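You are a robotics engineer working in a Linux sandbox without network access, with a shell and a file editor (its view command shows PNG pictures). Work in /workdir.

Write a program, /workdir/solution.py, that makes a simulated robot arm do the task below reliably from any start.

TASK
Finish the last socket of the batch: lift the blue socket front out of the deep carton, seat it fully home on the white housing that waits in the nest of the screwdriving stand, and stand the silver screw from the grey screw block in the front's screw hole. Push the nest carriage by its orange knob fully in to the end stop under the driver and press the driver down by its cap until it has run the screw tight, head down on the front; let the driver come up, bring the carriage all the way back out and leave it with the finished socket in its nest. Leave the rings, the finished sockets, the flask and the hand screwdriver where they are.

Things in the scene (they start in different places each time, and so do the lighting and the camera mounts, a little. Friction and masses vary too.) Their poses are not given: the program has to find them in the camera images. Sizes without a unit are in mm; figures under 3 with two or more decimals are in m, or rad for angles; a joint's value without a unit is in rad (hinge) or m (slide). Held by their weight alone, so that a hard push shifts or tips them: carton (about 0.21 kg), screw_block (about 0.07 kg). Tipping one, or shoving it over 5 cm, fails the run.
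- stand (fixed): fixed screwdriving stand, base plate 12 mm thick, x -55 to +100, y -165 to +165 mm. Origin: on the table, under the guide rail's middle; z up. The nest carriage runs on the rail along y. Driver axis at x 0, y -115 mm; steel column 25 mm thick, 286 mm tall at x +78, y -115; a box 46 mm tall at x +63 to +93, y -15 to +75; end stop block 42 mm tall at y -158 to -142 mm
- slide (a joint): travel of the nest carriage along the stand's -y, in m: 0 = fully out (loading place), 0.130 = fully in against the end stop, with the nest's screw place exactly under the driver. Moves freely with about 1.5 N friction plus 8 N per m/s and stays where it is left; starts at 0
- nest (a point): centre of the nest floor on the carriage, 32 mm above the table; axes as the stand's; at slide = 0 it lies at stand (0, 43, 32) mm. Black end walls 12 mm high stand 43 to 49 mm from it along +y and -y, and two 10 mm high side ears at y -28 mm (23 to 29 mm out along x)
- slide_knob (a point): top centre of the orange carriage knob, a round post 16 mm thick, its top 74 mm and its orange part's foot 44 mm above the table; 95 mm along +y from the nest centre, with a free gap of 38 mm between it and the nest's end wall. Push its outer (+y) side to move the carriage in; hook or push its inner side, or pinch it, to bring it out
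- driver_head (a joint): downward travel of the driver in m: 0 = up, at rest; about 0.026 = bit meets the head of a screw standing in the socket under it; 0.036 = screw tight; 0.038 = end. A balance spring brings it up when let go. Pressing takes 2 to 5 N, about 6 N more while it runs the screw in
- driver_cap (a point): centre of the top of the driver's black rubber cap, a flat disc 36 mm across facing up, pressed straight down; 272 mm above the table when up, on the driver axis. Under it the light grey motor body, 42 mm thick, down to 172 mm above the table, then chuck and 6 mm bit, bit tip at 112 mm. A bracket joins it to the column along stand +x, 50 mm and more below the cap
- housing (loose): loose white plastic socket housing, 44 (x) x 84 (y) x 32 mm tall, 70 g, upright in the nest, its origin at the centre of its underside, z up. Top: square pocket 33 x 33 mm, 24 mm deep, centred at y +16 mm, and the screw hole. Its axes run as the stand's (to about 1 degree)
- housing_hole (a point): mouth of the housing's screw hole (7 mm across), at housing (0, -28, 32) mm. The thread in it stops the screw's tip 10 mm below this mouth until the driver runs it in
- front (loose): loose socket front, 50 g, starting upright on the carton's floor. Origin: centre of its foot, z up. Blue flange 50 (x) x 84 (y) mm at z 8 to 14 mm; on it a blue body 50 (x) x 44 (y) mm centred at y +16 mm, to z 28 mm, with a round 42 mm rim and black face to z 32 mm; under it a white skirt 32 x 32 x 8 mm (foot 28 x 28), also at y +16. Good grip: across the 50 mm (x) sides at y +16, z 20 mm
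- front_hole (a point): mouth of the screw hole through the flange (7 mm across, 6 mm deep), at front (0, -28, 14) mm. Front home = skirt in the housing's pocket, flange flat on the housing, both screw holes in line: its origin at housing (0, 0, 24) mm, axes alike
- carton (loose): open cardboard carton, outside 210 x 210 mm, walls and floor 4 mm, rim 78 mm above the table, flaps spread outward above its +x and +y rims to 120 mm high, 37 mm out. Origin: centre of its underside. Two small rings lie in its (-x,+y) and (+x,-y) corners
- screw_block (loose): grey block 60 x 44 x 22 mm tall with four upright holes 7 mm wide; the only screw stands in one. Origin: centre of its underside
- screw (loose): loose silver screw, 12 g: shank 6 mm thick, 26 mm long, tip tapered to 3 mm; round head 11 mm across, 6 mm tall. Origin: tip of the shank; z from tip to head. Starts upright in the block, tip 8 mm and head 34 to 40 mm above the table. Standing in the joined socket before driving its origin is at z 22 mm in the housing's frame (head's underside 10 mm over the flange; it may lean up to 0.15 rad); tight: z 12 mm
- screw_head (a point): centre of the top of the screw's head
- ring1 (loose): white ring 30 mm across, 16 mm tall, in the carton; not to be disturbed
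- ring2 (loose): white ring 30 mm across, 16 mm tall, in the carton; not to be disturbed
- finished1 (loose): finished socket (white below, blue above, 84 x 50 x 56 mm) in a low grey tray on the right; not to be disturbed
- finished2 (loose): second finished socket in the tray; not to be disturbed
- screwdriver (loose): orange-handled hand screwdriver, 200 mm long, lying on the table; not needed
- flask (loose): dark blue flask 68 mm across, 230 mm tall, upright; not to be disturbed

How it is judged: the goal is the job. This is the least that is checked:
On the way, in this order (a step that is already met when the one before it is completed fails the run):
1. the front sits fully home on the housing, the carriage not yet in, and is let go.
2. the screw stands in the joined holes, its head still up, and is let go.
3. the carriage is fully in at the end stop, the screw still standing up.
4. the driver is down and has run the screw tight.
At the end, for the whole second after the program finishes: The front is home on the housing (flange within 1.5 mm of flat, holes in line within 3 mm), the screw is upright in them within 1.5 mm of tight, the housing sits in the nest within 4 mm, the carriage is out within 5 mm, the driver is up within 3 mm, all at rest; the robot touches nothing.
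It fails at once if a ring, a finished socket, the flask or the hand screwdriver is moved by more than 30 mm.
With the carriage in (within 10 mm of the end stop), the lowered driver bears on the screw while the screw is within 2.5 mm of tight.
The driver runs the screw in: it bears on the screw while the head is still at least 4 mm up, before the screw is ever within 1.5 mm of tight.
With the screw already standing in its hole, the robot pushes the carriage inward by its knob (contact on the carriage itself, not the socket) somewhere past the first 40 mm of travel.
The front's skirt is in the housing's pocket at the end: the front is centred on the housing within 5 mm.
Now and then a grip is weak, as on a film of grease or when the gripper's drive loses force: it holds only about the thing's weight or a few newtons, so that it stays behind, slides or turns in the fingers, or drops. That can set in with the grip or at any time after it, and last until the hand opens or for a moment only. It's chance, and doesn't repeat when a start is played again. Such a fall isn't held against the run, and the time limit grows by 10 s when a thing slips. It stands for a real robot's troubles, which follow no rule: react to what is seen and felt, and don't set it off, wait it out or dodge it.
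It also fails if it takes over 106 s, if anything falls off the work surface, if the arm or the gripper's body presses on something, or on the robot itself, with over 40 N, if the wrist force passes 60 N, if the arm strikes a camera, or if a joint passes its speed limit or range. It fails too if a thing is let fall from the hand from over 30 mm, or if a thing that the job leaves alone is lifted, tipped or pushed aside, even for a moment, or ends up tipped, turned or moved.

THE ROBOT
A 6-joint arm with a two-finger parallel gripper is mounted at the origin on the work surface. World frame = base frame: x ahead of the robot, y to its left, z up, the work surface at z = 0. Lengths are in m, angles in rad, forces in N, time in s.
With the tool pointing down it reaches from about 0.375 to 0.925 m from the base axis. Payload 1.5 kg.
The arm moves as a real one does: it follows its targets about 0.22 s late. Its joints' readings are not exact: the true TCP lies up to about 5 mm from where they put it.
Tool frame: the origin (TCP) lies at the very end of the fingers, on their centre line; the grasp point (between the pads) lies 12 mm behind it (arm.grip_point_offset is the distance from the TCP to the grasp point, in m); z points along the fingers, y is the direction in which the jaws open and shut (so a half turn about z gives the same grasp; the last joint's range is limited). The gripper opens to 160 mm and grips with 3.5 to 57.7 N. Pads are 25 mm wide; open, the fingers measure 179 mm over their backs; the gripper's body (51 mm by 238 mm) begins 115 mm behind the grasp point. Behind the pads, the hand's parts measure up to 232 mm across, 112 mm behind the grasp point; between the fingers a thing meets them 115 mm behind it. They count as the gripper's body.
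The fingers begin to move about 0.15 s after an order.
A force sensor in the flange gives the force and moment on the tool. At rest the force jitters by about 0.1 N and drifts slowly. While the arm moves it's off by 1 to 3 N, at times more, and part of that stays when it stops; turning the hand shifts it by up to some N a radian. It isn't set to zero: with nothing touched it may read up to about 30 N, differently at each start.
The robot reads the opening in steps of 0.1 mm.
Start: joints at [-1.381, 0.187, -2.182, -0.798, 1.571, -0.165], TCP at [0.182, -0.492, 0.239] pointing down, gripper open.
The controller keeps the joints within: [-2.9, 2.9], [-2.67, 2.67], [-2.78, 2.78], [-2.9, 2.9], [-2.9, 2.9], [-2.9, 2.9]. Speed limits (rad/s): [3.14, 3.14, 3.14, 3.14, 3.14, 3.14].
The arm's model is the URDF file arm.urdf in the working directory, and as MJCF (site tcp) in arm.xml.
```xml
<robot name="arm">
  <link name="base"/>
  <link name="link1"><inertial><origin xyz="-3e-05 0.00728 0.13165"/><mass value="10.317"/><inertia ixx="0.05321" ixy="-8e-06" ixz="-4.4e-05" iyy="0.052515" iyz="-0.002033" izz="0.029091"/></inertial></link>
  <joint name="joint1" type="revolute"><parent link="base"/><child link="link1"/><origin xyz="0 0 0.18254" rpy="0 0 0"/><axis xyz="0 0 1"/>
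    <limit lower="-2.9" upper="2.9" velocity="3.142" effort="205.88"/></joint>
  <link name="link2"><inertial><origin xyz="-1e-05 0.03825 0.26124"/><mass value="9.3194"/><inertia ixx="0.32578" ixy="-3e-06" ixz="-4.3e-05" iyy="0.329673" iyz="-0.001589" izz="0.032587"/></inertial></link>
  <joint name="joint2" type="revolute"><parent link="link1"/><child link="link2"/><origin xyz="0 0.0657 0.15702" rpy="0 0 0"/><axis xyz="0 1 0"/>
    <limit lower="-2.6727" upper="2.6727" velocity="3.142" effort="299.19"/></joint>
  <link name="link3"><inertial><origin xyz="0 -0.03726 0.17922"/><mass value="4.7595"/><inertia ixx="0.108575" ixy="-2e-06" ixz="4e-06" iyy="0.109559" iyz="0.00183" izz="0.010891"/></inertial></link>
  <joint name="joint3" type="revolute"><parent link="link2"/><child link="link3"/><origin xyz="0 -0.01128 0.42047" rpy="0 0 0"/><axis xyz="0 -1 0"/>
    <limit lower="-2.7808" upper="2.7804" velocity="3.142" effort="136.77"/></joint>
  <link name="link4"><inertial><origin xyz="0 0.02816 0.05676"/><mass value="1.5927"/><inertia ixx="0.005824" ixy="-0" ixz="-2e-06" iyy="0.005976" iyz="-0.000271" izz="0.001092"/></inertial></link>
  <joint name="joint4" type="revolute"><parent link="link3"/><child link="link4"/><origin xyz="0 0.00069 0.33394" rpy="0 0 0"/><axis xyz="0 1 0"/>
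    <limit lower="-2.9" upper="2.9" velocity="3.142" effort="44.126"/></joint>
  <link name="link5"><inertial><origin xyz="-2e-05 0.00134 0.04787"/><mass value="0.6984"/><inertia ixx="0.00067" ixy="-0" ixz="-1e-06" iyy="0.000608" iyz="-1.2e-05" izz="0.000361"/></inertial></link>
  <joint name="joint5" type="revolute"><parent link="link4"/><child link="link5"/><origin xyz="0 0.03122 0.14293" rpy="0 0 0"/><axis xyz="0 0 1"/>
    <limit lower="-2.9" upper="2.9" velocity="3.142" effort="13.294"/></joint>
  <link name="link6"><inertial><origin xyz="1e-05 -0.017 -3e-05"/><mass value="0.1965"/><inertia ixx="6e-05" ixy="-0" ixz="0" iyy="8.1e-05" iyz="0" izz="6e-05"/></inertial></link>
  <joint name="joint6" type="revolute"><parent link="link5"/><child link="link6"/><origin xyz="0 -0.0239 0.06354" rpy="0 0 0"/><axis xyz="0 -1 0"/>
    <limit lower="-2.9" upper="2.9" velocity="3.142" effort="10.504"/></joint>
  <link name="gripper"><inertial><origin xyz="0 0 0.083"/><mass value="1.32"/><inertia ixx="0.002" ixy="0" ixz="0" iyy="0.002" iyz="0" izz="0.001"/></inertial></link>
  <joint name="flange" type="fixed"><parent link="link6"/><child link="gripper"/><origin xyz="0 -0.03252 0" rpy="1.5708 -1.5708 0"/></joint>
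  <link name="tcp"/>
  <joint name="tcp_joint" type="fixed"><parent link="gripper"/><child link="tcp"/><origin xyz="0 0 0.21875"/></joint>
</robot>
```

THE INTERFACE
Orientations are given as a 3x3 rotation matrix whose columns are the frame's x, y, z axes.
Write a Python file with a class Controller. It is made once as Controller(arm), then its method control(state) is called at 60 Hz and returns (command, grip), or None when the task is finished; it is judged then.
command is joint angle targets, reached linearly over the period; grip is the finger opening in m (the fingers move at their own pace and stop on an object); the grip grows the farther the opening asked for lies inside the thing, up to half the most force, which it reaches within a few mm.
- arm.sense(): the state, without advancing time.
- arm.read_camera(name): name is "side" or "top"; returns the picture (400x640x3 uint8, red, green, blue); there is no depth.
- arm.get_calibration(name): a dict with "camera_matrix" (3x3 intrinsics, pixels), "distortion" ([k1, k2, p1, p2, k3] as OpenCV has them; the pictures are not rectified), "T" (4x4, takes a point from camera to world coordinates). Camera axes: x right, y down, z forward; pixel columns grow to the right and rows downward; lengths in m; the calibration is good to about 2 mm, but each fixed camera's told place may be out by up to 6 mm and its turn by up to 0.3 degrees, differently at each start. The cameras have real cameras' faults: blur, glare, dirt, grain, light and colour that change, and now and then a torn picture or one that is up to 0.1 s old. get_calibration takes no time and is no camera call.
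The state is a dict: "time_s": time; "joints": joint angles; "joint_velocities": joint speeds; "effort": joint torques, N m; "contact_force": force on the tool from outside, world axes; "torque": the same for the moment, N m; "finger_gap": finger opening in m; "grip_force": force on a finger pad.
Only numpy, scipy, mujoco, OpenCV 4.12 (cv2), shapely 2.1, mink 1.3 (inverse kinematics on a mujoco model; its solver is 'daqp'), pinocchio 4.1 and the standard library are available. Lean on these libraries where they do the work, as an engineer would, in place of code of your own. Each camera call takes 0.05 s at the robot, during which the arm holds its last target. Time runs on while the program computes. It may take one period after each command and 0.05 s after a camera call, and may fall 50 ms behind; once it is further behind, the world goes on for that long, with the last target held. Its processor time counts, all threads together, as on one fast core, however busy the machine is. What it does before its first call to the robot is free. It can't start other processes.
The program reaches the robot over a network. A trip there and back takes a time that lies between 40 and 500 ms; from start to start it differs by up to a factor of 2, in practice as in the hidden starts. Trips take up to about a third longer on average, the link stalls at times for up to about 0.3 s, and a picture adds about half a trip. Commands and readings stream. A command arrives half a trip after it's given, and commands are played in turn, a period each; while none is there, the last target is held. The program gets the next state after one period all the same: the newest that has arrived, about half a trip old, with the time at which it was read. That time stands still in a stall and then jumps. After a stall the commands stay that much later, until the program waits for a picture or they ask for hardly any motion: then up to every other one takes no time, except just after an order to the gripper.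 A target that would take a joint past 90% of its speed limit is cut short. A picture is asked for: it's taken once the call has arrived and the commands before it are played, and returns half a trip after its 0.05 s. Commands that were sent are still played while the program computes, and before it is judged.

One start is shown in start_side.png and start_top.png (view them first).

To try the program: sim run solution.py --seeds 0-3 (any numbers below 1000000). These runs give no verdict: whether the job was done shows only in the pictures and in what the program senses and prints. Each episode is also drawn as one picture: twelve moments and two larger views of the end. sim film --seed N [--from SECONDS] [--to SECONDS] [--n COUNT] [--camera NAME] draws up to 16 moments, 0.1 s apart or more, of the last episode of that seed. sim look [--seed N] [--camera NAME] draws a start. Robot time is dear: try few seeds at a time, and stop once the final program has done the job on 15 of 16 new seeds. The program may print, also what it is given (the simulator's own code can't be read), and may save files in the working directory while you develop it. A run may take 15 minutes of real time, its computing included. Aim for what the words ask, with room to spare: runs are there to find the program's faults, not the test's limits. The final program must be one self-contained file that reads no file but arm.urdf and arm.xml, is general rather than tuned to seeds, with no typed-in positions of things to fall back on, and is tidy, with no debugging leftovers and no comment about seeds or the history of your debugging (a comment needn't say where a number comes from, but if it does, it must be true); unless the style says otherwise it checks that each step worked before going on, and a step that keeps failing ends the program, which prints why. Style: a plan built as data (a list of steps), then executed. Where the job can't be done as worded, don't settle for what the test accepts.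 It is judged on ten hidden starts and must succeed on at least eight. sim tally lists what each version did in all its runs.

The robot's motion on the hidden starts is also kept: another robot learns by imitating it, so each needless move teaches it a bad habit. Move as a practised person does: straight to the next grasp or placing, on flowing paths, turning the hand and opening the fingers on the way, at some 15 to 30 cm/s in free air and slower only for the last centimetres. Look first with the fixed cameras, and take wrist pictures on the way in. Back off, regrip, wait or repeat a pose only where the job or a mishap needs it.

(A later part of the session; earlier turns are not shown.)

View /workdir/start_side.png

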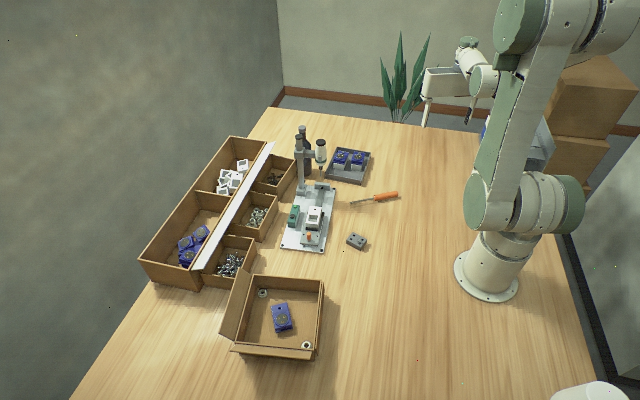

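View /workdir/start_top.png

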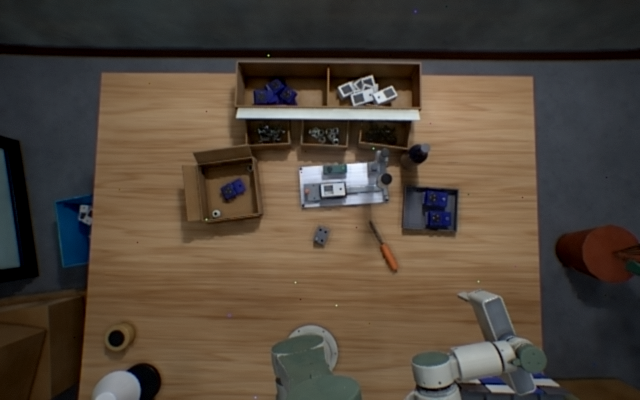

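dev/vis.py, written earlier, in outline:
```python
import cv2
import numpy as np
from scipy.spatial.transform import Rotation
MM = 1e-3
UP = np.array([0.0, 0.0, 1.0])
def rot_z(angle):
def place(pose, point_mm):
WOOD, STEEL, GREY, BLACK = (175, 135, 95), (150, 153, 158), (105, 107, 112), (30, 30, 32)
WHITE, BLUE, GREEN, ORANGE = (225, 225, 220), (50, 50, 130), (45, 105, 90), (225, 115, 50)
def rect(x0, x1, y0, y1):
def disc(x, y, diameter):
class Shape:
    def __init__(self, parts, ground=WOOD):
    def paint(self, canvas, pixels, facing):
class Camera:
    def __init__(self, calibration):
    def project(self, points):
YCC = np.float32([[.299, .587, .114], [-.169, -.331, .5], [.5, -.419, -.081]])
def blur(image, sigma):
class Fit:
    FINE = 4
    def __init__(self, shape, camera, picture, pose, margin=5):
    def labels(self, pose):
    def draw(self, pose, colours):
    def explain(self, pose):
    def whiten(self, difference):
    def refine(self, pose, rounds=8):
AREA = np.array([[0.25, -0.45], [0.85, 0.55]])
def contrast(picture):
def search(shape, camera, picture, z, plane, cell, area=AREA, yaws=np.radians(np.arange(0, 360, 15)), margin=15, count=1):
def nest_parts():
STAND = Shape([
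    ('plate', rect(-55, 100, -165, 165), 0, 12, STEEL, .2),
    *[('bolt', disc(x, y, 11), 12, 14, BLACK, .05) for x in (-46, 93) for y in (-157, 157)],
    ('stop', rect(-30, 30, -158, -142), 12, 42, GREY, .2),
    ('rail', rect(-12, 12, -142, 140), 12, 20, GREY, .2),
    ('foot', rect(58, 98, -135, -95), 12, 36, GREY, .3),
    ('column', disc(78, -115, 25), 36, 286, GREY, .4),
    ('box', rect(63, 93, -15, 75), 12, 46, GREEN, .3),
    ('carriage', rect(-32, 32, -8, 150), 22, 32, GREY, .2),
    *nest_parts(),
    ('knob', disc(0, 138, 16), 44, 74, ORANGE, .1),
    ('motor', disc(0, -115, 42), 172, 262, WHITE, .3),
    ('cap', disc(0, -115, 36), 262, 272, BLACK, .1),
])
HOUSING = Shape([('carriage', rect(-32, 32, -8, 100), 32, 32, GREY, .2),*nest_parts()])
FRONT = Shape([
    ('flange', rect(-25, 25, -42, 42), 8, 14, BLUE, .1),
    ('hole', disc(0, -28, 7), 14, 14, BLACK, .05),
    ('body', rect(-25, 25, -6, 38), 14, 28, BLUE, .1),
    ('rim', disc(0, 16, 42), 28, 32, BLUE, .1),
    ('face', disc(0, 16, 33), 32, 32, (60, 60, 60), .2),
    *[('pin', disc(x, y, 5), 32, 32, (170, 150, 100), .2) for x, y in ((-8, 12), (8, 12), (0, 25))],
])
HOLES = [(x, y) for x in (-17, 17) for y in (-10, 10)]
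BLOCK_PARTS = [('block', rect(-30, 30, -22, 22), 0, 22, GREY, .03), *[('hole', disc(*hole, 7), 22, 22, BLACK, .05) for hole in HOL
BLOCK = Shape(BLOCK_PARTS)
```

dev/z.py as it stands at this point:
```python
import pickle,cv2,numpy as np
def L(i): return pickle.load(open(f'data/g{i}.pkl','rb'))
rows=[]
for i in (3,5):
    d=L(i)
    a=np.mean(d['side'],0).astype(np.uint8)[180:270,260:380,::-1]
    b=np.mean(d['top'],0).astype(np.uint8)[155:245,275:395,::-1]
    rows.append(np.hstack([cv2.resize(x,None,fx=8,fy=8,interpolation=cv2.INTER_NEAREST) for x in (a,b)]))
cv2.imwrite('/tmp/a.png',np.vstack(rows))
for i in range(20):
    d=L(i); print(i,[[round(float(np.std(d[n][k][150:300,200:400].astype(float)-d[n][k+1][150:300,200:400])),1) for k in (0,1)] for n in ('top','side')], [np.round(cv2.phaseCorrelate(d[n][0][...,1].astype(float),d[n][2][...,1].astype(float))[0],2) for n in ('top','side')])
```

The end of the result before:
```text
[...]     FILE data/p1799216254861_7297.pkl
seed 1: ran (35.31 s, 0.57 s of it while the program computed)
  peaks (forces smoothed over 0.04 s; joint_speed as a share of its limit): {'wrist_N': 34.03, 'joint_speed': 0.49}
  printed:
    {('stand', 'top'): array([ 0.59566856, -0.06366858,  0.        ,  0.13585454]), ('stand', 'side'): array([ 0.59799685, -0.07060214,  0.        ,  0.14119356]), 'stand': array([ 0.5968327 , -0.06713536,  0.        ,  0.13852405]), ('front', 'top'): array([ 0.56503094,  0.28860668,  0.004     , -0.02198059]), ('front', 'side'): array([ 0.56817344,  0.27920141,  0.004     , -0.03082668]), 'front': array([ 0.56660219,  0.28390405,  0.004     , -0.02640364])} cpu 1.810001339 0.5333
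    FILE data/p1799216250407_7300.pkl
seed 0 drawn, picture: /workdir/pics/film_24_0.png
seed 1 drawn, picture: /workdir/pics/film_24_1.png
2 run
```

```bash
cd /workdir; python -c "import matplotlib" ; cat > dev/plot.py <<'E'
import sys,pickle; sys.path.insert(0,'dev')
from vis import *
exec(open('dev/motion.py').read())
np.set_printoptions(precision=2,suppress=True,linewidth=200)
d=pickle.load(open(sys.argv[1],'rb'));k=Kinematics()
f0=d['log'][0][1]['contact_force'];m0=d['log'][0][1]['torque']
for i,(tag,st,p,q,g) in enumerate(d['log']):
    if i%(8 if tag in('close','down','hold','cap','open') else 30)==0:
        x,R=k.forward(st['joints']); print(tag,'%.2f'%st['time_s'],p[:3]*1e3,(x-p[:3])*1e3,'F',st['contact_force']-f0,(st['torque']-m0),'g %.1f %.1f'%(st['finger_gap']*1e3,st['grip_force']))
ims=[np.hstack([cv2.resize(o['side'][60:380,200:440],None,fx=2,fy=2,interpolation=cv2.INTER_CUBIC),cv2.resize(o['top'][60:380,200:400],None,fx=2,fy=2,interpolation=cv2.INTER_CUBIC)]) for t,o,s in d['pics']]
cv2.imwrite('/tmp/a.png',np.vstack([np.hstack([ims[1],ims[3]]),np.hstack([ims[5],ims[7]])])[...,::-1])
E
python dev/plot.py data/p0.pkl
```

View /tmp/a.png

View /workdir/pics/film_24_0.png

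```text
free 0.00 [ 181.96 -490.13  234.45] [-0. -0. -0.] F [0. 0. 0.] [0. 0. 0.] g 160.0 0.0
free 1.62 [ 208.74 -434.99  236.2 ] [-26.72 -53.01  -3.36] F [-0.62 -0.22 -0.4 ] [-0.01  0.04 -0.  ] g 136.3 0.0
free 2.12 [ 304.7  -237.41  242.47] [ -82.99 -172.55   -4.93] F [-1.84 -0.86 -0.11] [-0.06  0.07  0.01] g 85.0 0.0
free 2.62 [397.4  -46.52 248.52] [ -76.38 -165.15   -3.07] F [ 0.57 -0.83 -0.65] [ 0.04 -0.    0.01] g 85.0 0.0
free 3.12 [420.   0. 250.] [-17.59 -35.47  -0.27] F [ 1.98  0.23 -0.91] [ 0.1  -0.06  0.01] g 85.0 0.0
free 3.62 [458.54  68.92 228.25] [-37.35 -66.74  21.28] F [ 0.73 -2.22 -1.12] [-0.05 -0.    0.  ] g 85.0 0.0
free 4.12 [557.13 245.23 172.59] [ -80.52 -148.58   47.06] F [ 1.94 -4.66 -0.48] [-0.06 -0.06  0.01] g 85.0 0.0
free 4.61 [590.07 304.14 154.  ] [-24.52 -46.2   11.73] F [ 4.14 -0.26 -0.39] [ 0.15 -0.19  0.01] g 85.0 0.0
free 5.12 [590.07 304.14 102.  ] [-0.41 -1.18 49.9 ] F [ 2.21 -2.89 -0.18] [-0.   -0.14  0.01] g 85.0 0.0
free 5.62 [590.07 304.14  17.92] [ 0.85 -0.04 66.86] F [ 3.01 -1.81  0.4 ] [ 0.03 -0.17  0.02] g 85.0 0.0
free 6.12 [590.07 304.14  14.  ] [-0.38 -0.43  2.33] F [ 3.46 -2.04 -0.5 ] [ 0.02 -0.15  0.02] g 85.0 0.0
close 7.09 [590.07 304.14  14.  ] [0.15 0.08 0.11] F [ 3.13 -1.83 -0.05] [ 0.03 -0.15  0.02] g 85.0 0.0
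close 7.22 [590.07 304.14  14.  ] [0.14 0.08 0.1 ] F [ 3.31 -1.95  0.21] [ 0.02 -0.15  0.02] g 85.0 0.0
close 7.36 [590.07 304.14  14.  ] [0.14 0.07 0.1 ] F [ 3.54 -2.1  -0.04] [ 0.02 -0.14  0.02] g 85.0 0.0
close 7.49 [590.07 304.14  14.  ] [0.14 0.07 0.09] F [ 3.43 -1.92  0.09] [ 0.03 -0.16  0.02] g 69.4 0.0
close 7.62 [590.07 304.14  14.  ] [0.13 0.05 0.07] F [ 3.61 -1.92 -0.81] [ 0.03 -0.17  0.03] g 49.9 28.8
close 7.72 [590.07 304.14  14.  ] [0.13 0.04 0.07] F [ 3.59 -2.1  -0.24] [ 0.03 -0.19  0.03] g 49.9 28.8
close 7.89 [590.07 304.14  14.  ] [0.13 0.05 0.07] F [ 4.03 -1.99 -0.29] [ 0.04 -0.18  0.02] g 49.9 28.8
close 8.03 [590.07 304.14  14.  ] [0.13 0.04 0.07] F [ 3.95 -2.18 -0.22] [ 0.03 -0.17  0.02] g 49.9 28.8
close 8.13 [590.07 304.14  14.  ] [0.13 0.04 0.07] F [ 4.12 -1.98 -0.69] [ 0.04 -0.17  0.02] g 49.9 28.8
lift 8.24 [590.07 304.14  14.01] [0.13 0.03 0.07] F [ 3.78 -1.84 -0.  ] [ 0.03 -0.17  0.02] g 49.9 28.8
lift 9.36 [590.07 304.14  88.37] [ -1.15  -0.48 -73.33] F [ 4.22 -1.51 -1.92] [ 0.03 -0.17  0.03] g 49.9 28.8
lift 9.86 [590.07 304.14 154.  ] [ -0.48  -0.19 -50.28] F [ 2.1  -2.82 -1.35] [ 0.02 -0.12  0.02] g 49.9 28.8
lift 10.35 [595.48 224.44 153.09] [-6.3  78.22 -0.82] F [ 3.44 -1.79 -1.34] [ 0.13 -0.14  0.01] g 49.9 28.8
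lift 10.84 [609.31  20.56 150.77] [-11.28 173.36   1.48] F [ 2.66 -2.23 -2.49] [ 0.12 -0.14  0.02] g 49.9 28.8
lift 11.35 [613.93 -47.56 150.  ] [-3.33 50.56  0.85] F [ 1.64 -2.22  0.01] [-0.04 -0.09  0.02] g 49.9 28.8
lift 11.85 [613.93 -47.56 114.94] [-0.16  1.41 33.42] F [ 1.99 -1.3  -0.16] [ 0.05 -0.07  0.02] g 49.9 28.8
lift 12.34 [613.93 -47.56  84.  ] [-0.27  0.18 21.23] F [ 2.59 -0.4  -0.04] [ 0.03 -0.11  0.02] g 49.9 28.8
lift 12.85 [613.93 -47.56  84.  ] [ 0.51 -0.09  1.03] F [ 2.43 -0.81 -0.13] [ 0.04 -0.1   0.02] g 49.9 28.8
down 14.27 [613.93 -47.56  84.  ] [0.   0.02 0.  ] F [ 2.01 -1.39  0.12] [ 0.04 -0.1   0.01] g 49.9 28.8
down 14.41 [613.93 -47.56  84.  ] [0.01 0.02 0.  ] F [ 2.18 -0.96  0.01] [ 0.04 -0.09  0.02] g 49.9 28.8
down 14.53 [613.93 -47.56  83.76] [0.   0.02 0.24] F [ 2.77 -1.14  0.16] [ 0.02 -0.09  0.01] g 49.9 28.8
down 14.68 [613.93 -47.56  83.12] [0.   0.03 0.88] F [ 2.27 -0.99 -0.19] [ 0.04 -0.09  0.01] g 49.9 28.8
down 14.82 [613.93 -47.56  82.48] [0.01 0.03 1.52] F [ 2.41 -1.03  0.03] [ 0.03 -0.09  0.01] g 49.9 28.8
down 14.93 [613.93 -47.56  81.84] [0.05 0.01 1.95] F [ 2.52 -1.25 -0.27] [ 0.04 -0.09  0.02] g 49.9 28.8
down 15.07 [613.93 -47.56  81.2 ] [0.04 0.01 2.01] F [ 2.27 -1.17  0.22] [ 0.03 -0.09  0.  ] g 49.9 28.8
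down 15.22 [613.93 -47.56  80.56] [-0.06  0.04  1.92] F [ 2.3  -1.27 -0.09] [ 0.03 -0.09  0.01] g 49.9 28.8
down 15.35 [613.93 -47.56  79.92] [-0.    0.03  1.97] F [ 2.36 -1.65 -0.  ] [ 0.03 -0.09  0.02] g 49.9 28.8
down 15.48 [613.93 -47.56  79.28] [0.   0.02 1.99] F [ 1.76 -1.18  0.02] [ 0.03 -0.07  0.01] g 49.9 28.8
down 15.61 [613.93 -47.56  78.64] [0.01 0.02 2.04] F [ 2.35 -1.55 -0.32] [ 0.03 -0.1   0.03] g 49.9 28.8
down 15.75 [613.93 -47.56  78.  ] [0.01 0.03 2.  ] F [ 3.13 -1.32 -0.48] [ 0.03 -0.11  0.02] g 49.9 28.8
down 15.88 [613.93 -47.56  77.36] [0.01 0.02 2.04] F [ 2.46 -1.02 -0.04] [ 0.04 -0.09  0.01] g 49.9 28.8
down 16.01 [613.93 -47.56  76.72] [ 0.01 -0.04  2.04] F [ 2.28 -0.55  0.04] [ 0.05 -0.09  0.02] g 49.9 28.8
down 16.15 [613.93 -47.56  76.08] [ 0.   -0.07  2.  ] F [ 2.42 -0.86 -0.48] [ 0.05 -0.08  0.01] g 49.9 28.8
down 16.28 [613.93 -47.56  75.44] [ 0.01 -0.08  2.03] F [ 2.07 -0.79 -0.36] [ 0.04 -0.09  0.03] g 49.9 28.8
down 16.40 [613.93 -47.56  74.8 ] [ 0.02 -0.08  2.15] F [ 1.72 -1.24 -0.11] [ 0.03 -0.08  0.02] g 49.9 28.8
down 16.54 [613.93 -47.56  74.16] [ 0.   -0.09  2.12] F [ 2.36 -0.96 -0.28] [ 0.04 -0.09  0.02] g 49.9 28.8
down 16.68 [613.93 -47.56  73.52] [-0.02 -0.08  2.08] F [ 2.02 -0.6  -0.55] [ 0.06 -0.09  0.01] g 49.9 28.8
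down 16.82 [613.93 -47.56  72.88] [ 0.02 -0.09  2.22] F [ 2.64 -0.69 -0.53] [ 0.05 -0.09  0.02] g 49.9 28.8
down 16.95 [613.93 -47.56  72.24] [ 0.01 -0.08  2.24] F [ 2.67 -1.4  -0.39] [ 0.04 -0.1   0.01] g 49.9 28.8
down 17.07 [613.93 -47.56  71.6 ] [ 0.   -0.08  2.28] F [ 2.56 -0.8   0.  ] [ 0.03 -0.1   0.01] g 49.9 28.8
down 17.22 [613.93 -47.56  70.96] [0.08 0.02 2.29] F [ 2.57 -0.8  -0.08] [ 0.1  -0.11  0.02] g 49.9 28.8
down 17.34 [613.93 -47.56  70.32] [ 0.09 -0.02  2.35] F [ 2.64 -1.11 -0.12] [ 0.07 -0.11  0.02] g 49.9 28.8
down 17.48 [613.93 -47.56  69.68] [ 0.03 -0.06  2.26] F [ 2.41 -1.41 -0.61] [ 0.06 -0.1   0.01] g 49.9 28.8
down 17.61 [613.93 -47.56  69.04] [ 0.02 -0.05  2.29] F [ 1.98 -0.75 -0.5 ] [ 0.09 -0.07  0.01] g 49.9 28.8
down 17.75 [613.93 -47.56  68.4 ] [-0.03  0.12  2.2 ] F [ 1.94 -0.56 -0.67] [ 0.17 -0.09  0.02] g 49.9 28.8
down 17.88 [613.93 -47.56  67.76] [-0.02  0.14  2.23] F [ 2.18 -0.18 -0.61] [ 0.21 -0.08  0.02] g 49.9 28.8
down 18.02 [613.93 -47.56  67.12] [-0.01  0.14  2.2 ] F [ 1.95 -0.09 -0.32] [ 0.25 -0.09  0.04] g 49.9 28.8
down 18.12 [613.93 -47.56  66.48] [0.02 0.13 2.34] F [2.53 0.15 0.14] [ 0.28 -0.09  0.04] g 49.9 28.8
down 18.28 [613.93 -47.56  65.84] [0.05 0.14 2.25] F [ 2.88 -0.06 -0.31] [ 0.3  -0.09  0.02] g 49.9 28.8
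down 18.38 [613.93 -47.56  65.2 ] [0.07 0.13 2.46] F [2.39 0.06 0.34] [ 0.33 -0.09  0.03] g 49.9 28.8
down 18.52 [613.93 -47.56  64.56] [0.06 0.14 2.39] F [ 2.65 -0.27  0.62] [ 0.33 -0.14  0.03] g 49.9 28.8
down 18.65 [613.93 -47.56  63.92] [0.04 0.14 2.41] F [ 2.61  0.42 -0.24] [ 0.36 -0.14  0.04] g 49.9 28.8
down 18.82 [613.93 -47.56  63.28] [0.48 0.07 2.88] F [0.89 1.27 4.32] [0.51 0.36 0.  ] g 49.9 28.8
down 18.95 [613.93 -47.56  62.64] [ 1.05 -0.14  3.53] F [0.87 0.63 7.38] [ 0.51  0.56 -0.  ] g 49.9 28.8
hold 19.07 [613.93 -47.56  62.16] [ 1.39 -0.32  4.  ] F [-1.77  0.65 11.85] [ 0.59  1.2  -0.02] g 49.9 28.8
hold 19.22 [613.93 -47.56  62.16] [ 1.54 -0.57  3.96] F [-6.8   2.16 19.78] [ 0.82  2.66 -0.12] g 49.9 28.8
hold 19.33 [613.93 -47.56  62.16] [ 1.67 -0.77  3.93] F [-11.46   2.51  25.13] [ 0.98  3.81 -0.23] g 49.9 28.9
hold 19.47 [613.93 -47.56  62.16] [ 1.87 -0.97  3.83] F [-12.48   2.45  27.41] [ 0.99  4.08 -0.29] g 49.9 28.9
hold 19.60 [613.93 -47.56  62.16] [ 1.89 -1.01  3.81] F [-14.5    3.33  32.  ] [ 1.15  4.83 -0.31] g 49.9 28.9
hold 19.73 [613.93 -47.56  62.16] [ 2.01 -1.02  3.73] F [-11.94   2.57  28.39] [ 1.01  4.05 -0.33] g 49.9 28.9
hold 19.88 [613.93 -47.56  62.16] [ 2.02 -1.05  3.73] F [-13.33   2.61  30.12] [ 1.03  4.34 -0.34] g 49.9 28.9
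hold 20.02 [613.93 -47.56  62.16] [ 2.01 -1.05  3.72] F [-13.1    2.83  30.  ] [ 1.04  4.37 -0.34] g 49.9 28.9
hold 20.78 [613.93 -47.56  62.58] [ 2.01 -1.05  3.3 ] F [-13.13   2.64  29.99] [ 1.04  4.36 -0.33] g 49.9 28.9
hold 20.90 [613.93 -47.56  64.01] [ 2.01 -1.05  1.87] F [-12.92   2.71  30.1 ] [ 1.04  4.36 -0.34] g 49.9 28.9
open 21.06 [613.93 -47.56  64.16] [ 2.01 -1.05  1.72] F [-13.06   2.59  30.24] [ 1.04  4.37 -0.34] g 49.9 28.9
open 21.19 [613.93 -47.56  64.16] [ 2.   -1.05  1.73] F [-11.68   2.38  28.23] [ 0.98  4.05 -0.33] g 49.9 28.9
open 21.33 [613.93 -47.56  64.16] [ 1.91 -1.02  1.79] F [-3.83  1.05 17.04] [ 0.59  1.94 -0.24] g 49.9 28.9
open 21.48 [613.93 -47.56  64.16] [-1.09 -0.8  -1.06] F [ 0.73 -1.37 -1.47] [0.   0.07 0.01] g 62.4 0.0
open 21.59 [613.93 -47.56  64.16] [-0.26 -0.57 -0.31] F [ 2.73 -1.12 -0.31] [ 0.03 -0.11  0.01] g 73.8 0.0
open 21.73 [613.93 -47.56  64.16] [-0.1  -0.27 -0.26] F [ 3.01 -0.78  0.08] [ 0.05 -0.13  0.02] g 75.0 0.0
open 21.87 [613.93 -47.56  64.16] [-0.51 -0.1  -0.64] F [ 2.92 -0.92  0.64] [ 0.04 -0.1   0.01] g 75.0 0.0
open 22.00 [613.93 -47.56  64.16] [-0.52 -0.09 -0.54] F [ 2.12 -0.83  0.1 ] [ 0.04 -0.08  0.02] g 75.0 0.0
open 22.13 [613.93 -47.56  68.53] [-0.17 -0.14 -4.55] F [ 2.41 -1.08 -0.02] [ 0.03 -0.08  0.02] g 75.0 0.0
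open 22.15 [613.93 -47.56  88.63] [ -0.15  -0.13 -24.63] F [ 2.09 -0.81 -0.32] [ 0.04 -0.09  0.02] g 75.0 0.0
open 22.39 [613.93 -47.56 118.42] [ -0.16  -0.09 -54.18] F [ 2.2  -0.87 -0.44] [ 0.05 -0.1   0.02] g 75.0 0.0
open 22.52 [613.93 -47.56 142.16] [ -0.    -0.1  -77.43] F [ 2.35 -0.38 -0.  ] [ 0.04 -0.09  0.02] g 75.0 0.0
open 22.66 [613.93 -47.56 149.91] [ -1.25   0.1  -83.61] F [ 2.08 -1.2  -1.45] [ 0.03 -0.1   0.01] g 75.0 0.0
open 22.79 [613.93 -47.56 151.46] [ -1.48   0.16 -71.17] F [ 2.61 -0.82 -2.32] [ 0.06 -0.09  0.03] g 75.0 0.0
open 22.93 [613.93 -47.56 164.74] [ -0.    -0.11 -58.18] F [ 1.63 -0.    0.49] [ 0.02 -0.08  0.01] g 75.0 0.0
open 23.06 [613.93 -47.56 194.47] [  1.61  -0.39 -61.31] F [ 1.32 -1.74  1.77] [ 0.04 -0.09  0.01] g 75.0 0.0
open 23.20 [613.93 -47.56 235.  ] [  1.8   -0.42 -87.01] F [ 1.23 -0.33  0.96] [ 0.06 -0.08  0.02] g 75.0 0.0
open 23.32 [613.93 -47.56 275.53] [  -1.1     0.11 -126.06] F [ 2.67 -0.75 -1.45] [ 0.04 -0.1   0.01] g 59.3 0.0
open 23.46 [613.93 -47.56 305.26] [  -2.35    0.33 -146.07] F [ 2.48 -1.27 -1.43] [ 0.04 -0.12  0.02] g 33.0 0.0
open 23.60 [613.93 -47.56 318.54] [  -1.87    0.25 -132.35] F [ 3.65 -0.91 -1.67] [ 0.03 -0.08  0.01] g 5.5 0.0
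open 23.73 [613.92 -47.62 320.  ] [ -0.66   0.11 -96.37] F [ 2.31 -1.28 -0.28] [ 0.04 -0.1   0.01] g 0.5 0.0
open 23.87 [613.02 -53.67 320.  ] [  1.54   5.92 -56.07] F [ 2.12 -0.76  0.38] [ 0.04 -0.07  0.01] g 0.5 0.0
open 24.00 [609.74 -75.63 320.  ] [  5.3   27.78 -23.74] F [ 1.7  -1.61  0.95] [ 0.04 -0.08  0.01] g 0.5 0.0
open 24.06 [ 604.27 -112.35  320.  ] [ 10.69  64.51 -14.13] F [ 1.74 -0.67 -0.58] [ 0.03 -0.06  0.02] g 0.5 0.0
open 24.06 [ 597.94 -154.87  320.  ] [ 17.02 107.03 -14.13] F [ 1.74 -0.67 -0.58] [ 0.03 -0.06  0.02] g 0.5 0.0
open 24.38 [ 592.47 -191.6   320.  ] [ 19.44 137.63  -2.45] F [ 1.72  0.14 -0.5 ] [ 0.12 -0.1   0.02] g 0.5 0.0
open 24.53 [ 589.2  -213.55  320.  ] [ 21.4  146.77  -1.28] F [2.51 0.61 0.61] [ 0.23 -0.13  0.03] g 0.5 0.0
open 24.67 [ 588.3 -219.6  320. ] [ 19.36 129.21  -0.43] F [1.31 1.56 0.02] [ 0.16 -0.09  0.02] g 0.5 0.0
open 24.77 [ 588.29 -219.66  319.07] [ 15.39 102.42   0.95] F [ 0.98 -1.07 -0.81] [ 0.1  -0.08  0.02] g 0.5 0.0
open 24.92 [ 588.29 -219.66  311.6 ] [ 9.06 57.91  8.91] F [ 2.95 -1.02 -0.82] [-0.01 -0.08  0.02] g 0.5 0.0
open 25.07 [ 588.29 -219.66  298.22] [ 3.3  22.26 21.99] F [ 3.42 -1.6  -0.71] [-0.04 -0.08  0.02] g 0.5 0.0
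open 25.21 [ 588.29 -219.66  285.79] [ 0.63  5.72 34.18] F [ 2.65 -2.04  0.52] [-0.02 -0.06  0.02] g 0.5 0.0
open 25.32 [ 588.29 -219.66  280.3 ] [ 0.18  2.4  39.3 ] F [ 2.2  -0.89  0.38] [ 0.05 -0.09  0.02] g 0.5 0.0
open 25.46 [ 588.29 -219.66  280.  ] [ 1.35  0.87 36.3 ] F [ 1.87 -0.54  0.86] [ 0.03 -0.09  0.01] g 0.5 0.0
open 25.60 [ 588.29 -219.66  280.  ] [ 0.36  0.87 23.3 ] F [ 3.2  -2.18 -0.36] [ 0.05 -0.09  0.02] g 0.5 0.0
open 25.70 [ 588.29 -219.66  280.  ] [-0.28  0.81 12.96] F [ 1.42 -1.68  0.75] [ 0.03 -0.1   0.01] g 0.5 0.0
open 25.87 [ 588.29 -219.66  280.  ] [-0.51  0.48  2.33] F [ 2.38 -1.03 -0.4 ] [ 0.04 -0.09  0.01] g 0.5 0.0
open 25.97 [ 588.29 -219.66  280.  ] [-0.01  0.13  1.08] F [ 2.26 -1.23  0.75] [ 0.03 -0.1   0.01] g 0.5 0.0
cap 26.77 [ 588.29 -219.66  276.89] [0.02 0.   3.14] F [ 2.39 -1.57 -0.01] [ 0.03 -0.08  0.01] g 0.5 0.0
cap 26.90 [ 588.29 -219.66  273.78] [0.02 0.01 6.24] F [ 1.97 -1.74  0.32] [ 0.03 -0.08  0.01] g 0.5 0.0
cap 26.92 [ 588.29 -219.66  270.67] [0.02 0.   9.35] F [ 2.17 -1.4   0.1 ] [ 0.02 -0.08  0.01] g 0.5 0.0
cap 27.14 [ 588.29 -219.66  267.56] [0.01 0.01 9.94] F [ 2.7  -1.52 -0.13] [ 0.03 -0.1   0.02] g 0.5 0.0
cap 27.29 [ 588.29 -219.66  264.44] [-0.25  0.14 10.91] F [ 2.94 -0.82 -0.35] [ 0.06 -0.11  0.01] g 0.5 0.0
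cap 27.43 [ 588.29 -219.66  261.33] [ 0.33 -0.15 13.57] F [ 2.92 -1.01  0.88] [ 0.04 -0.11  0.02] g 0.5 0.0
cap 27.57 [ 588.29 -219.66  258.22] [ 0.01  0.01 13.64] F [ 2.41 -0.82  0.58] [ 0.04 -0.09  0.02] g 0.5 0.0
cap 27.70 [ 588.29 -219.66  255.11] [-0.    0.01 13.66] F [ 2.36 -1.12  0.42] [ 0.05 -0.06  0.  ] g 0.5 0.1
cap 27.83 [ 588.29 -219.66  252.  ] [ 0.17 -0.09 14.21] F [0.12 0.44 2.8 ] [0.26 0.35 0.01] g 0.5 1.3
cap 27.93 [ 588.29 -219.66  248.89] [ 0.16 -0.08 14.92] F [-0.17 -0.68  3.21] [0.25 0.38 0.01] g 0.5 1.4
cap 28.08 [ 588.29 -219.66  245.78] [ 0.14 -0.07 14.41] F [ 1.47 -0.24  3.54] [0.26 0.35 0.  ] g 0.5 1.5
cap 28.23 [ 588.29 -219.66  244.5 ] [ 0.13 -0.06 12.33] F [ 0.27 -0.05  3.52] [0.25 0.38 0.01] g 0.5 1.6
cap 28.37 [ 588.29 -219.66  243.83] [ 0.11 -0.06  9.67] F [0.46 0.1  4.28] [0.26 0.38 0.02] g 0.5 1.7
cap 28.42 [ 588.29 -219.66  243.17] [ 0.11 -0.05  9.16] F [-0.06  0.09  4.57] [0.28 0.39 0.01] g 0.5 1.8
cap 28.42 [ 588.29 -219.66  242.5 ] [ 0.11 -0.05  9.83] F [-0.06  0.09  4.57] [0.28 0.39 0.01] g 0.5 1.8
cap 28.73 [ 588.29 -219.66  241.83] [ 0.07 -0.03  3.76] F [1.05 0.48 3.76] [0.26 0.31 0.01] g 0.5 1.9
cap 28.90 [ 588.29 -219.66  241.17] [ 0.07 -0.03  3.29] F [ 0.44 -0.01  4.32] [0.28 0.4  0.01] g 0.5 1.9
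cap 29.01 [ 588.29 -219.66  240.5 ] [ 0.07 -0.03  3.49] F [0.84 0.44 4.48] [0.3  0.41 0.01] g 0.5 2.0
cap 29.17 [ 588.29 -219.66  239.83] [ 0.06 -0.03  3.34] F [ 0.75 -0.54  4.21] [ 0.27  0.39 -0.01] g 0.5 2.0
cap 29.30 [ 588.29 -219.66  239.17] [ 0.06 -0.02  3.3 ] F [ 0.57 -0.12  4.08] [0.27 0.39 0.01] g 0.5 2.0
cap 29.43 [ 588.29 -219.66  238.5 ] [ 0.05 -0.02  3.26] F [ 0.62 -0.09  4.53] [0.32 0.36 0.  ] g 0.5 2.0
cap 29.57 [ 588.29 -219.66  237.83] [ 0.05 -0.02  3.26] F [ 0.39 -0.05  4.29] [0.31 0.38 0.  ] g 0.5 2.0
cap 29.69 [ 588.29 -219.66  237.17] [ 0.05 -0.02  3.29] F [0.89 0.02 3.83] [0.32 0.37 0.  ] g 0.5 2.1
cap 29.83 [ 588.29 -219.66  236.5 ] [ 0.04 -0.02  3.25] F [0.7  0.52 4.1 ] [0.33 0.35 0.01] g 0.5 2.1
cap 29.97 [ 588.29 -219.66  235.83] [ 0.04 -0.02  3.25] F [0.9  0.85 4.56] [0.33 0.36 0.01] g 0.5 2.1
cap 30.09 [ 588.29 -219.66  235.17] [ 0.04 -0.02  3.28] F [0.9  0.01 4.53] [0.31 0.37 0.  ] g 0.5 2.1
cap 30.15 [ 588.29 -219.66  234.5 ] [ 0.03 -0.01  3.66] F [0.55 0.02 4.93] [0.33 0.36 0.  ] g 0.5 2.1
cap 30.37 [ 588.29 -219.66  233.83] [ 0.03 -0.01  3.24] F [0.92 0.29 4.79] [0.32 0.37 0.  ] g 0.5 2.2
cap 30.49 [ 588.29 -219.66  233.17] [ 0.03 -0.01  3.28] F [1.21 0.55 4.99] [0.33 0.36 0.01] g 0.5 2.2
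cap 30.63 [ 588.29 -219.66  232.5 ] [ 0.03 -0.    3.24] F [ 0.57 -0.19  4.71] [0.33 0.36 0.01] g 0.5 2.2
cap 30.75 [ 588.29 -219.66  231.83] [ 0.02 -0.    3.31] F [0.36 0.62 5.15] [0.35 0.38 0.  ] g 0.5 2.2
cap 30.90 [ 588.29 -219.66  231.17] [ 0.02 -0.01  3.22] F [0.73 0.17 5.37] [ 0.35  0.4  -0.  ] g 0.5 2.2
cap 31.02 [ 588.29 -219.66  230.5 ] [ 0.02 -0.    3.27] F [0.87 0.12 4.86] [ 0.34  0.38 -0.01] g 0.5 2.3
cap 31.17 [ 588.29 -219.66  229.83] [ 0.01 -0.    3.21] F [0.77 0.21 5.23] [0.37 0.38 0.  ] g 0.5 2.3
cap 31.30 [ 588.29 -219.66  229.17] [0.01 0.   3.22] F [0.81 0.56 5.13] [0.38 0.4  0.  ] g 0.5 2.3
cap 31.43 [ 588.29 -219.66  228.5 ] [0.01 0.   3.25] F [0.74 0.02 4.91] [0.39 0.41 0.01] g 0.5 2.3
cap 31.57 [ 588.29 -219.66  227.83] [ 0.   -0.    3.21] F [0.55 0.29 5.46] [0.4  0.43 0.01] g 0.5 2.3
cap 31.68 [ 588.29 -219.66  227.17] [ 0.05 -0.02  3.81] F [-3.46  2.53 10.31] [ 0.91  1.43 -0.01] g 0.5 4.9
cap 31.82 [ 588.29 -219.66  227.17] [ 0.09 -0.05  3.77] F [-7.27  4.72 16.07] [ 1.47  2.5  -0.01] g 0.5 7.7
cap 31.82 [ 588.29 -219.66  227.17] [ 0.09 -0.05  3.77] F [-7.27  4.72 16.07] [ 1.47  2.5  -0.01] g 0.5 7.7
cap 32.09 [ 588.29 -219.66  227.17] [ 0.17 -0.09  3.7 ] F [-15.58   8.96  26.24] [ 2.54  4.61 -0.02] g 0.5 13.0
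cap 32.23 [ 588.29 -219.66  227.17] [ 0.19 -0.11  3.66] F [-19.94  11.08  31.7 ] [ 3.06  5.62 -0.01] g 0.5 15.6
cap 32.36 [ 588.29 -219.66  227.17] [ 0.22 -0.12  3.65] F [-21.32  11.94  34.09] [ 3.31  6.09 -0.01] g 0.5 16.8
cap 32.48 [ 588.29 -219.66  227.17] [ 0.22 -0.12  3.65] F [-22.19  12.33  34.51] [ 3.36  6.2  -0.  ] g 0.5 17.0
cap 32.62 [ 588.29 -219.66  227.17] [ 0.22 -0.12  3.65] F [-22.45  12.36  34.41] [ 3.37  6.23 -0.01] g 0.5 17.1
cap 33.39 [ 588.29 -219.66  227.36] [ 0.22 -0.12  3.45] F [-22.29  12.63  34.86] [ 3.39  6.24 -0.01] g 0.5 17.1
cap 33.52 [ 588.29 -219.66  231.39] [ 0.22 -0.12 -0.58] F [-22.22  12.44  34.85] [ 3.39  6.24 -0.02] g 0.5 17.1
cap 33.64 [ 588.29 -219.66  242.45] [  0.22  -0.11 -11.64] F [-22.14  12.31  34.71] [ 3.39  6.24 -0.01] g 0.5 17.1
cap 33.78 [ 588.29 -219.66  259.04] [  0.21  -0.11 -28.23] F [-21.4   11.77  33.81] [ 3.27  6.02 -0.02] g 0.5 16.8
cap 33.93 [ 588.29 -219.66  276.88] [ -0.06   0.02 -45.23] F [ 5.42 -2.    2.72] [-0.07 -0.78  0.03] g 0.5 2.0
cap 34.02 [ 588.29 -219.66  291.12] [ -0.03   0.01 -53.4 ] F [ 4.06 -2.25  3.59] [-0.1  -0.58  0.02] g 0.5 1.7
cap 34.18 [ 588.29 -219.66  298.6 ] [  0.04  -0.04 -42.81] F [ 3.49 -1.41  0.79] [ 0.03 -0.47  0.03] g 0.5 1.1
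cap 34.30 [ 588.29 -219.66  300.  ] [ -0.18  -0.1  -29.55] F [ 2.59 -0.87 -0.32] [ 0.07 -0.15  0.02] g 0.5 0.0
cap 34.45 [ 588.29 -219.66  300.  ] [ -0.8    0.18 -14.01] F [ 1.71 -0.99 -0.25] [ 0.05 -0.07  0.02] g 0.5 0.0
cap 34.59 [ 588.29 -219.66  300.  ] [-0.14 -0.19 -4.2 ] F [ 2.33 -1.28 -0.02] [ 0.05 -0.1   0.02] g 0.5 0.0
cap 34.73 [ 588.29 -219.66  300.  ] [-0.54  0.02 -1.99] F [ 2.66 -0.61 -0.03] [ 0.05 -0.09  0.01] g 0.5 0.0
Traceback (most recent call last):
  File "<string>", line 1, in <module>
    import matplotlib
ModuleNotFoundError: No module named 'matplotlib'
```

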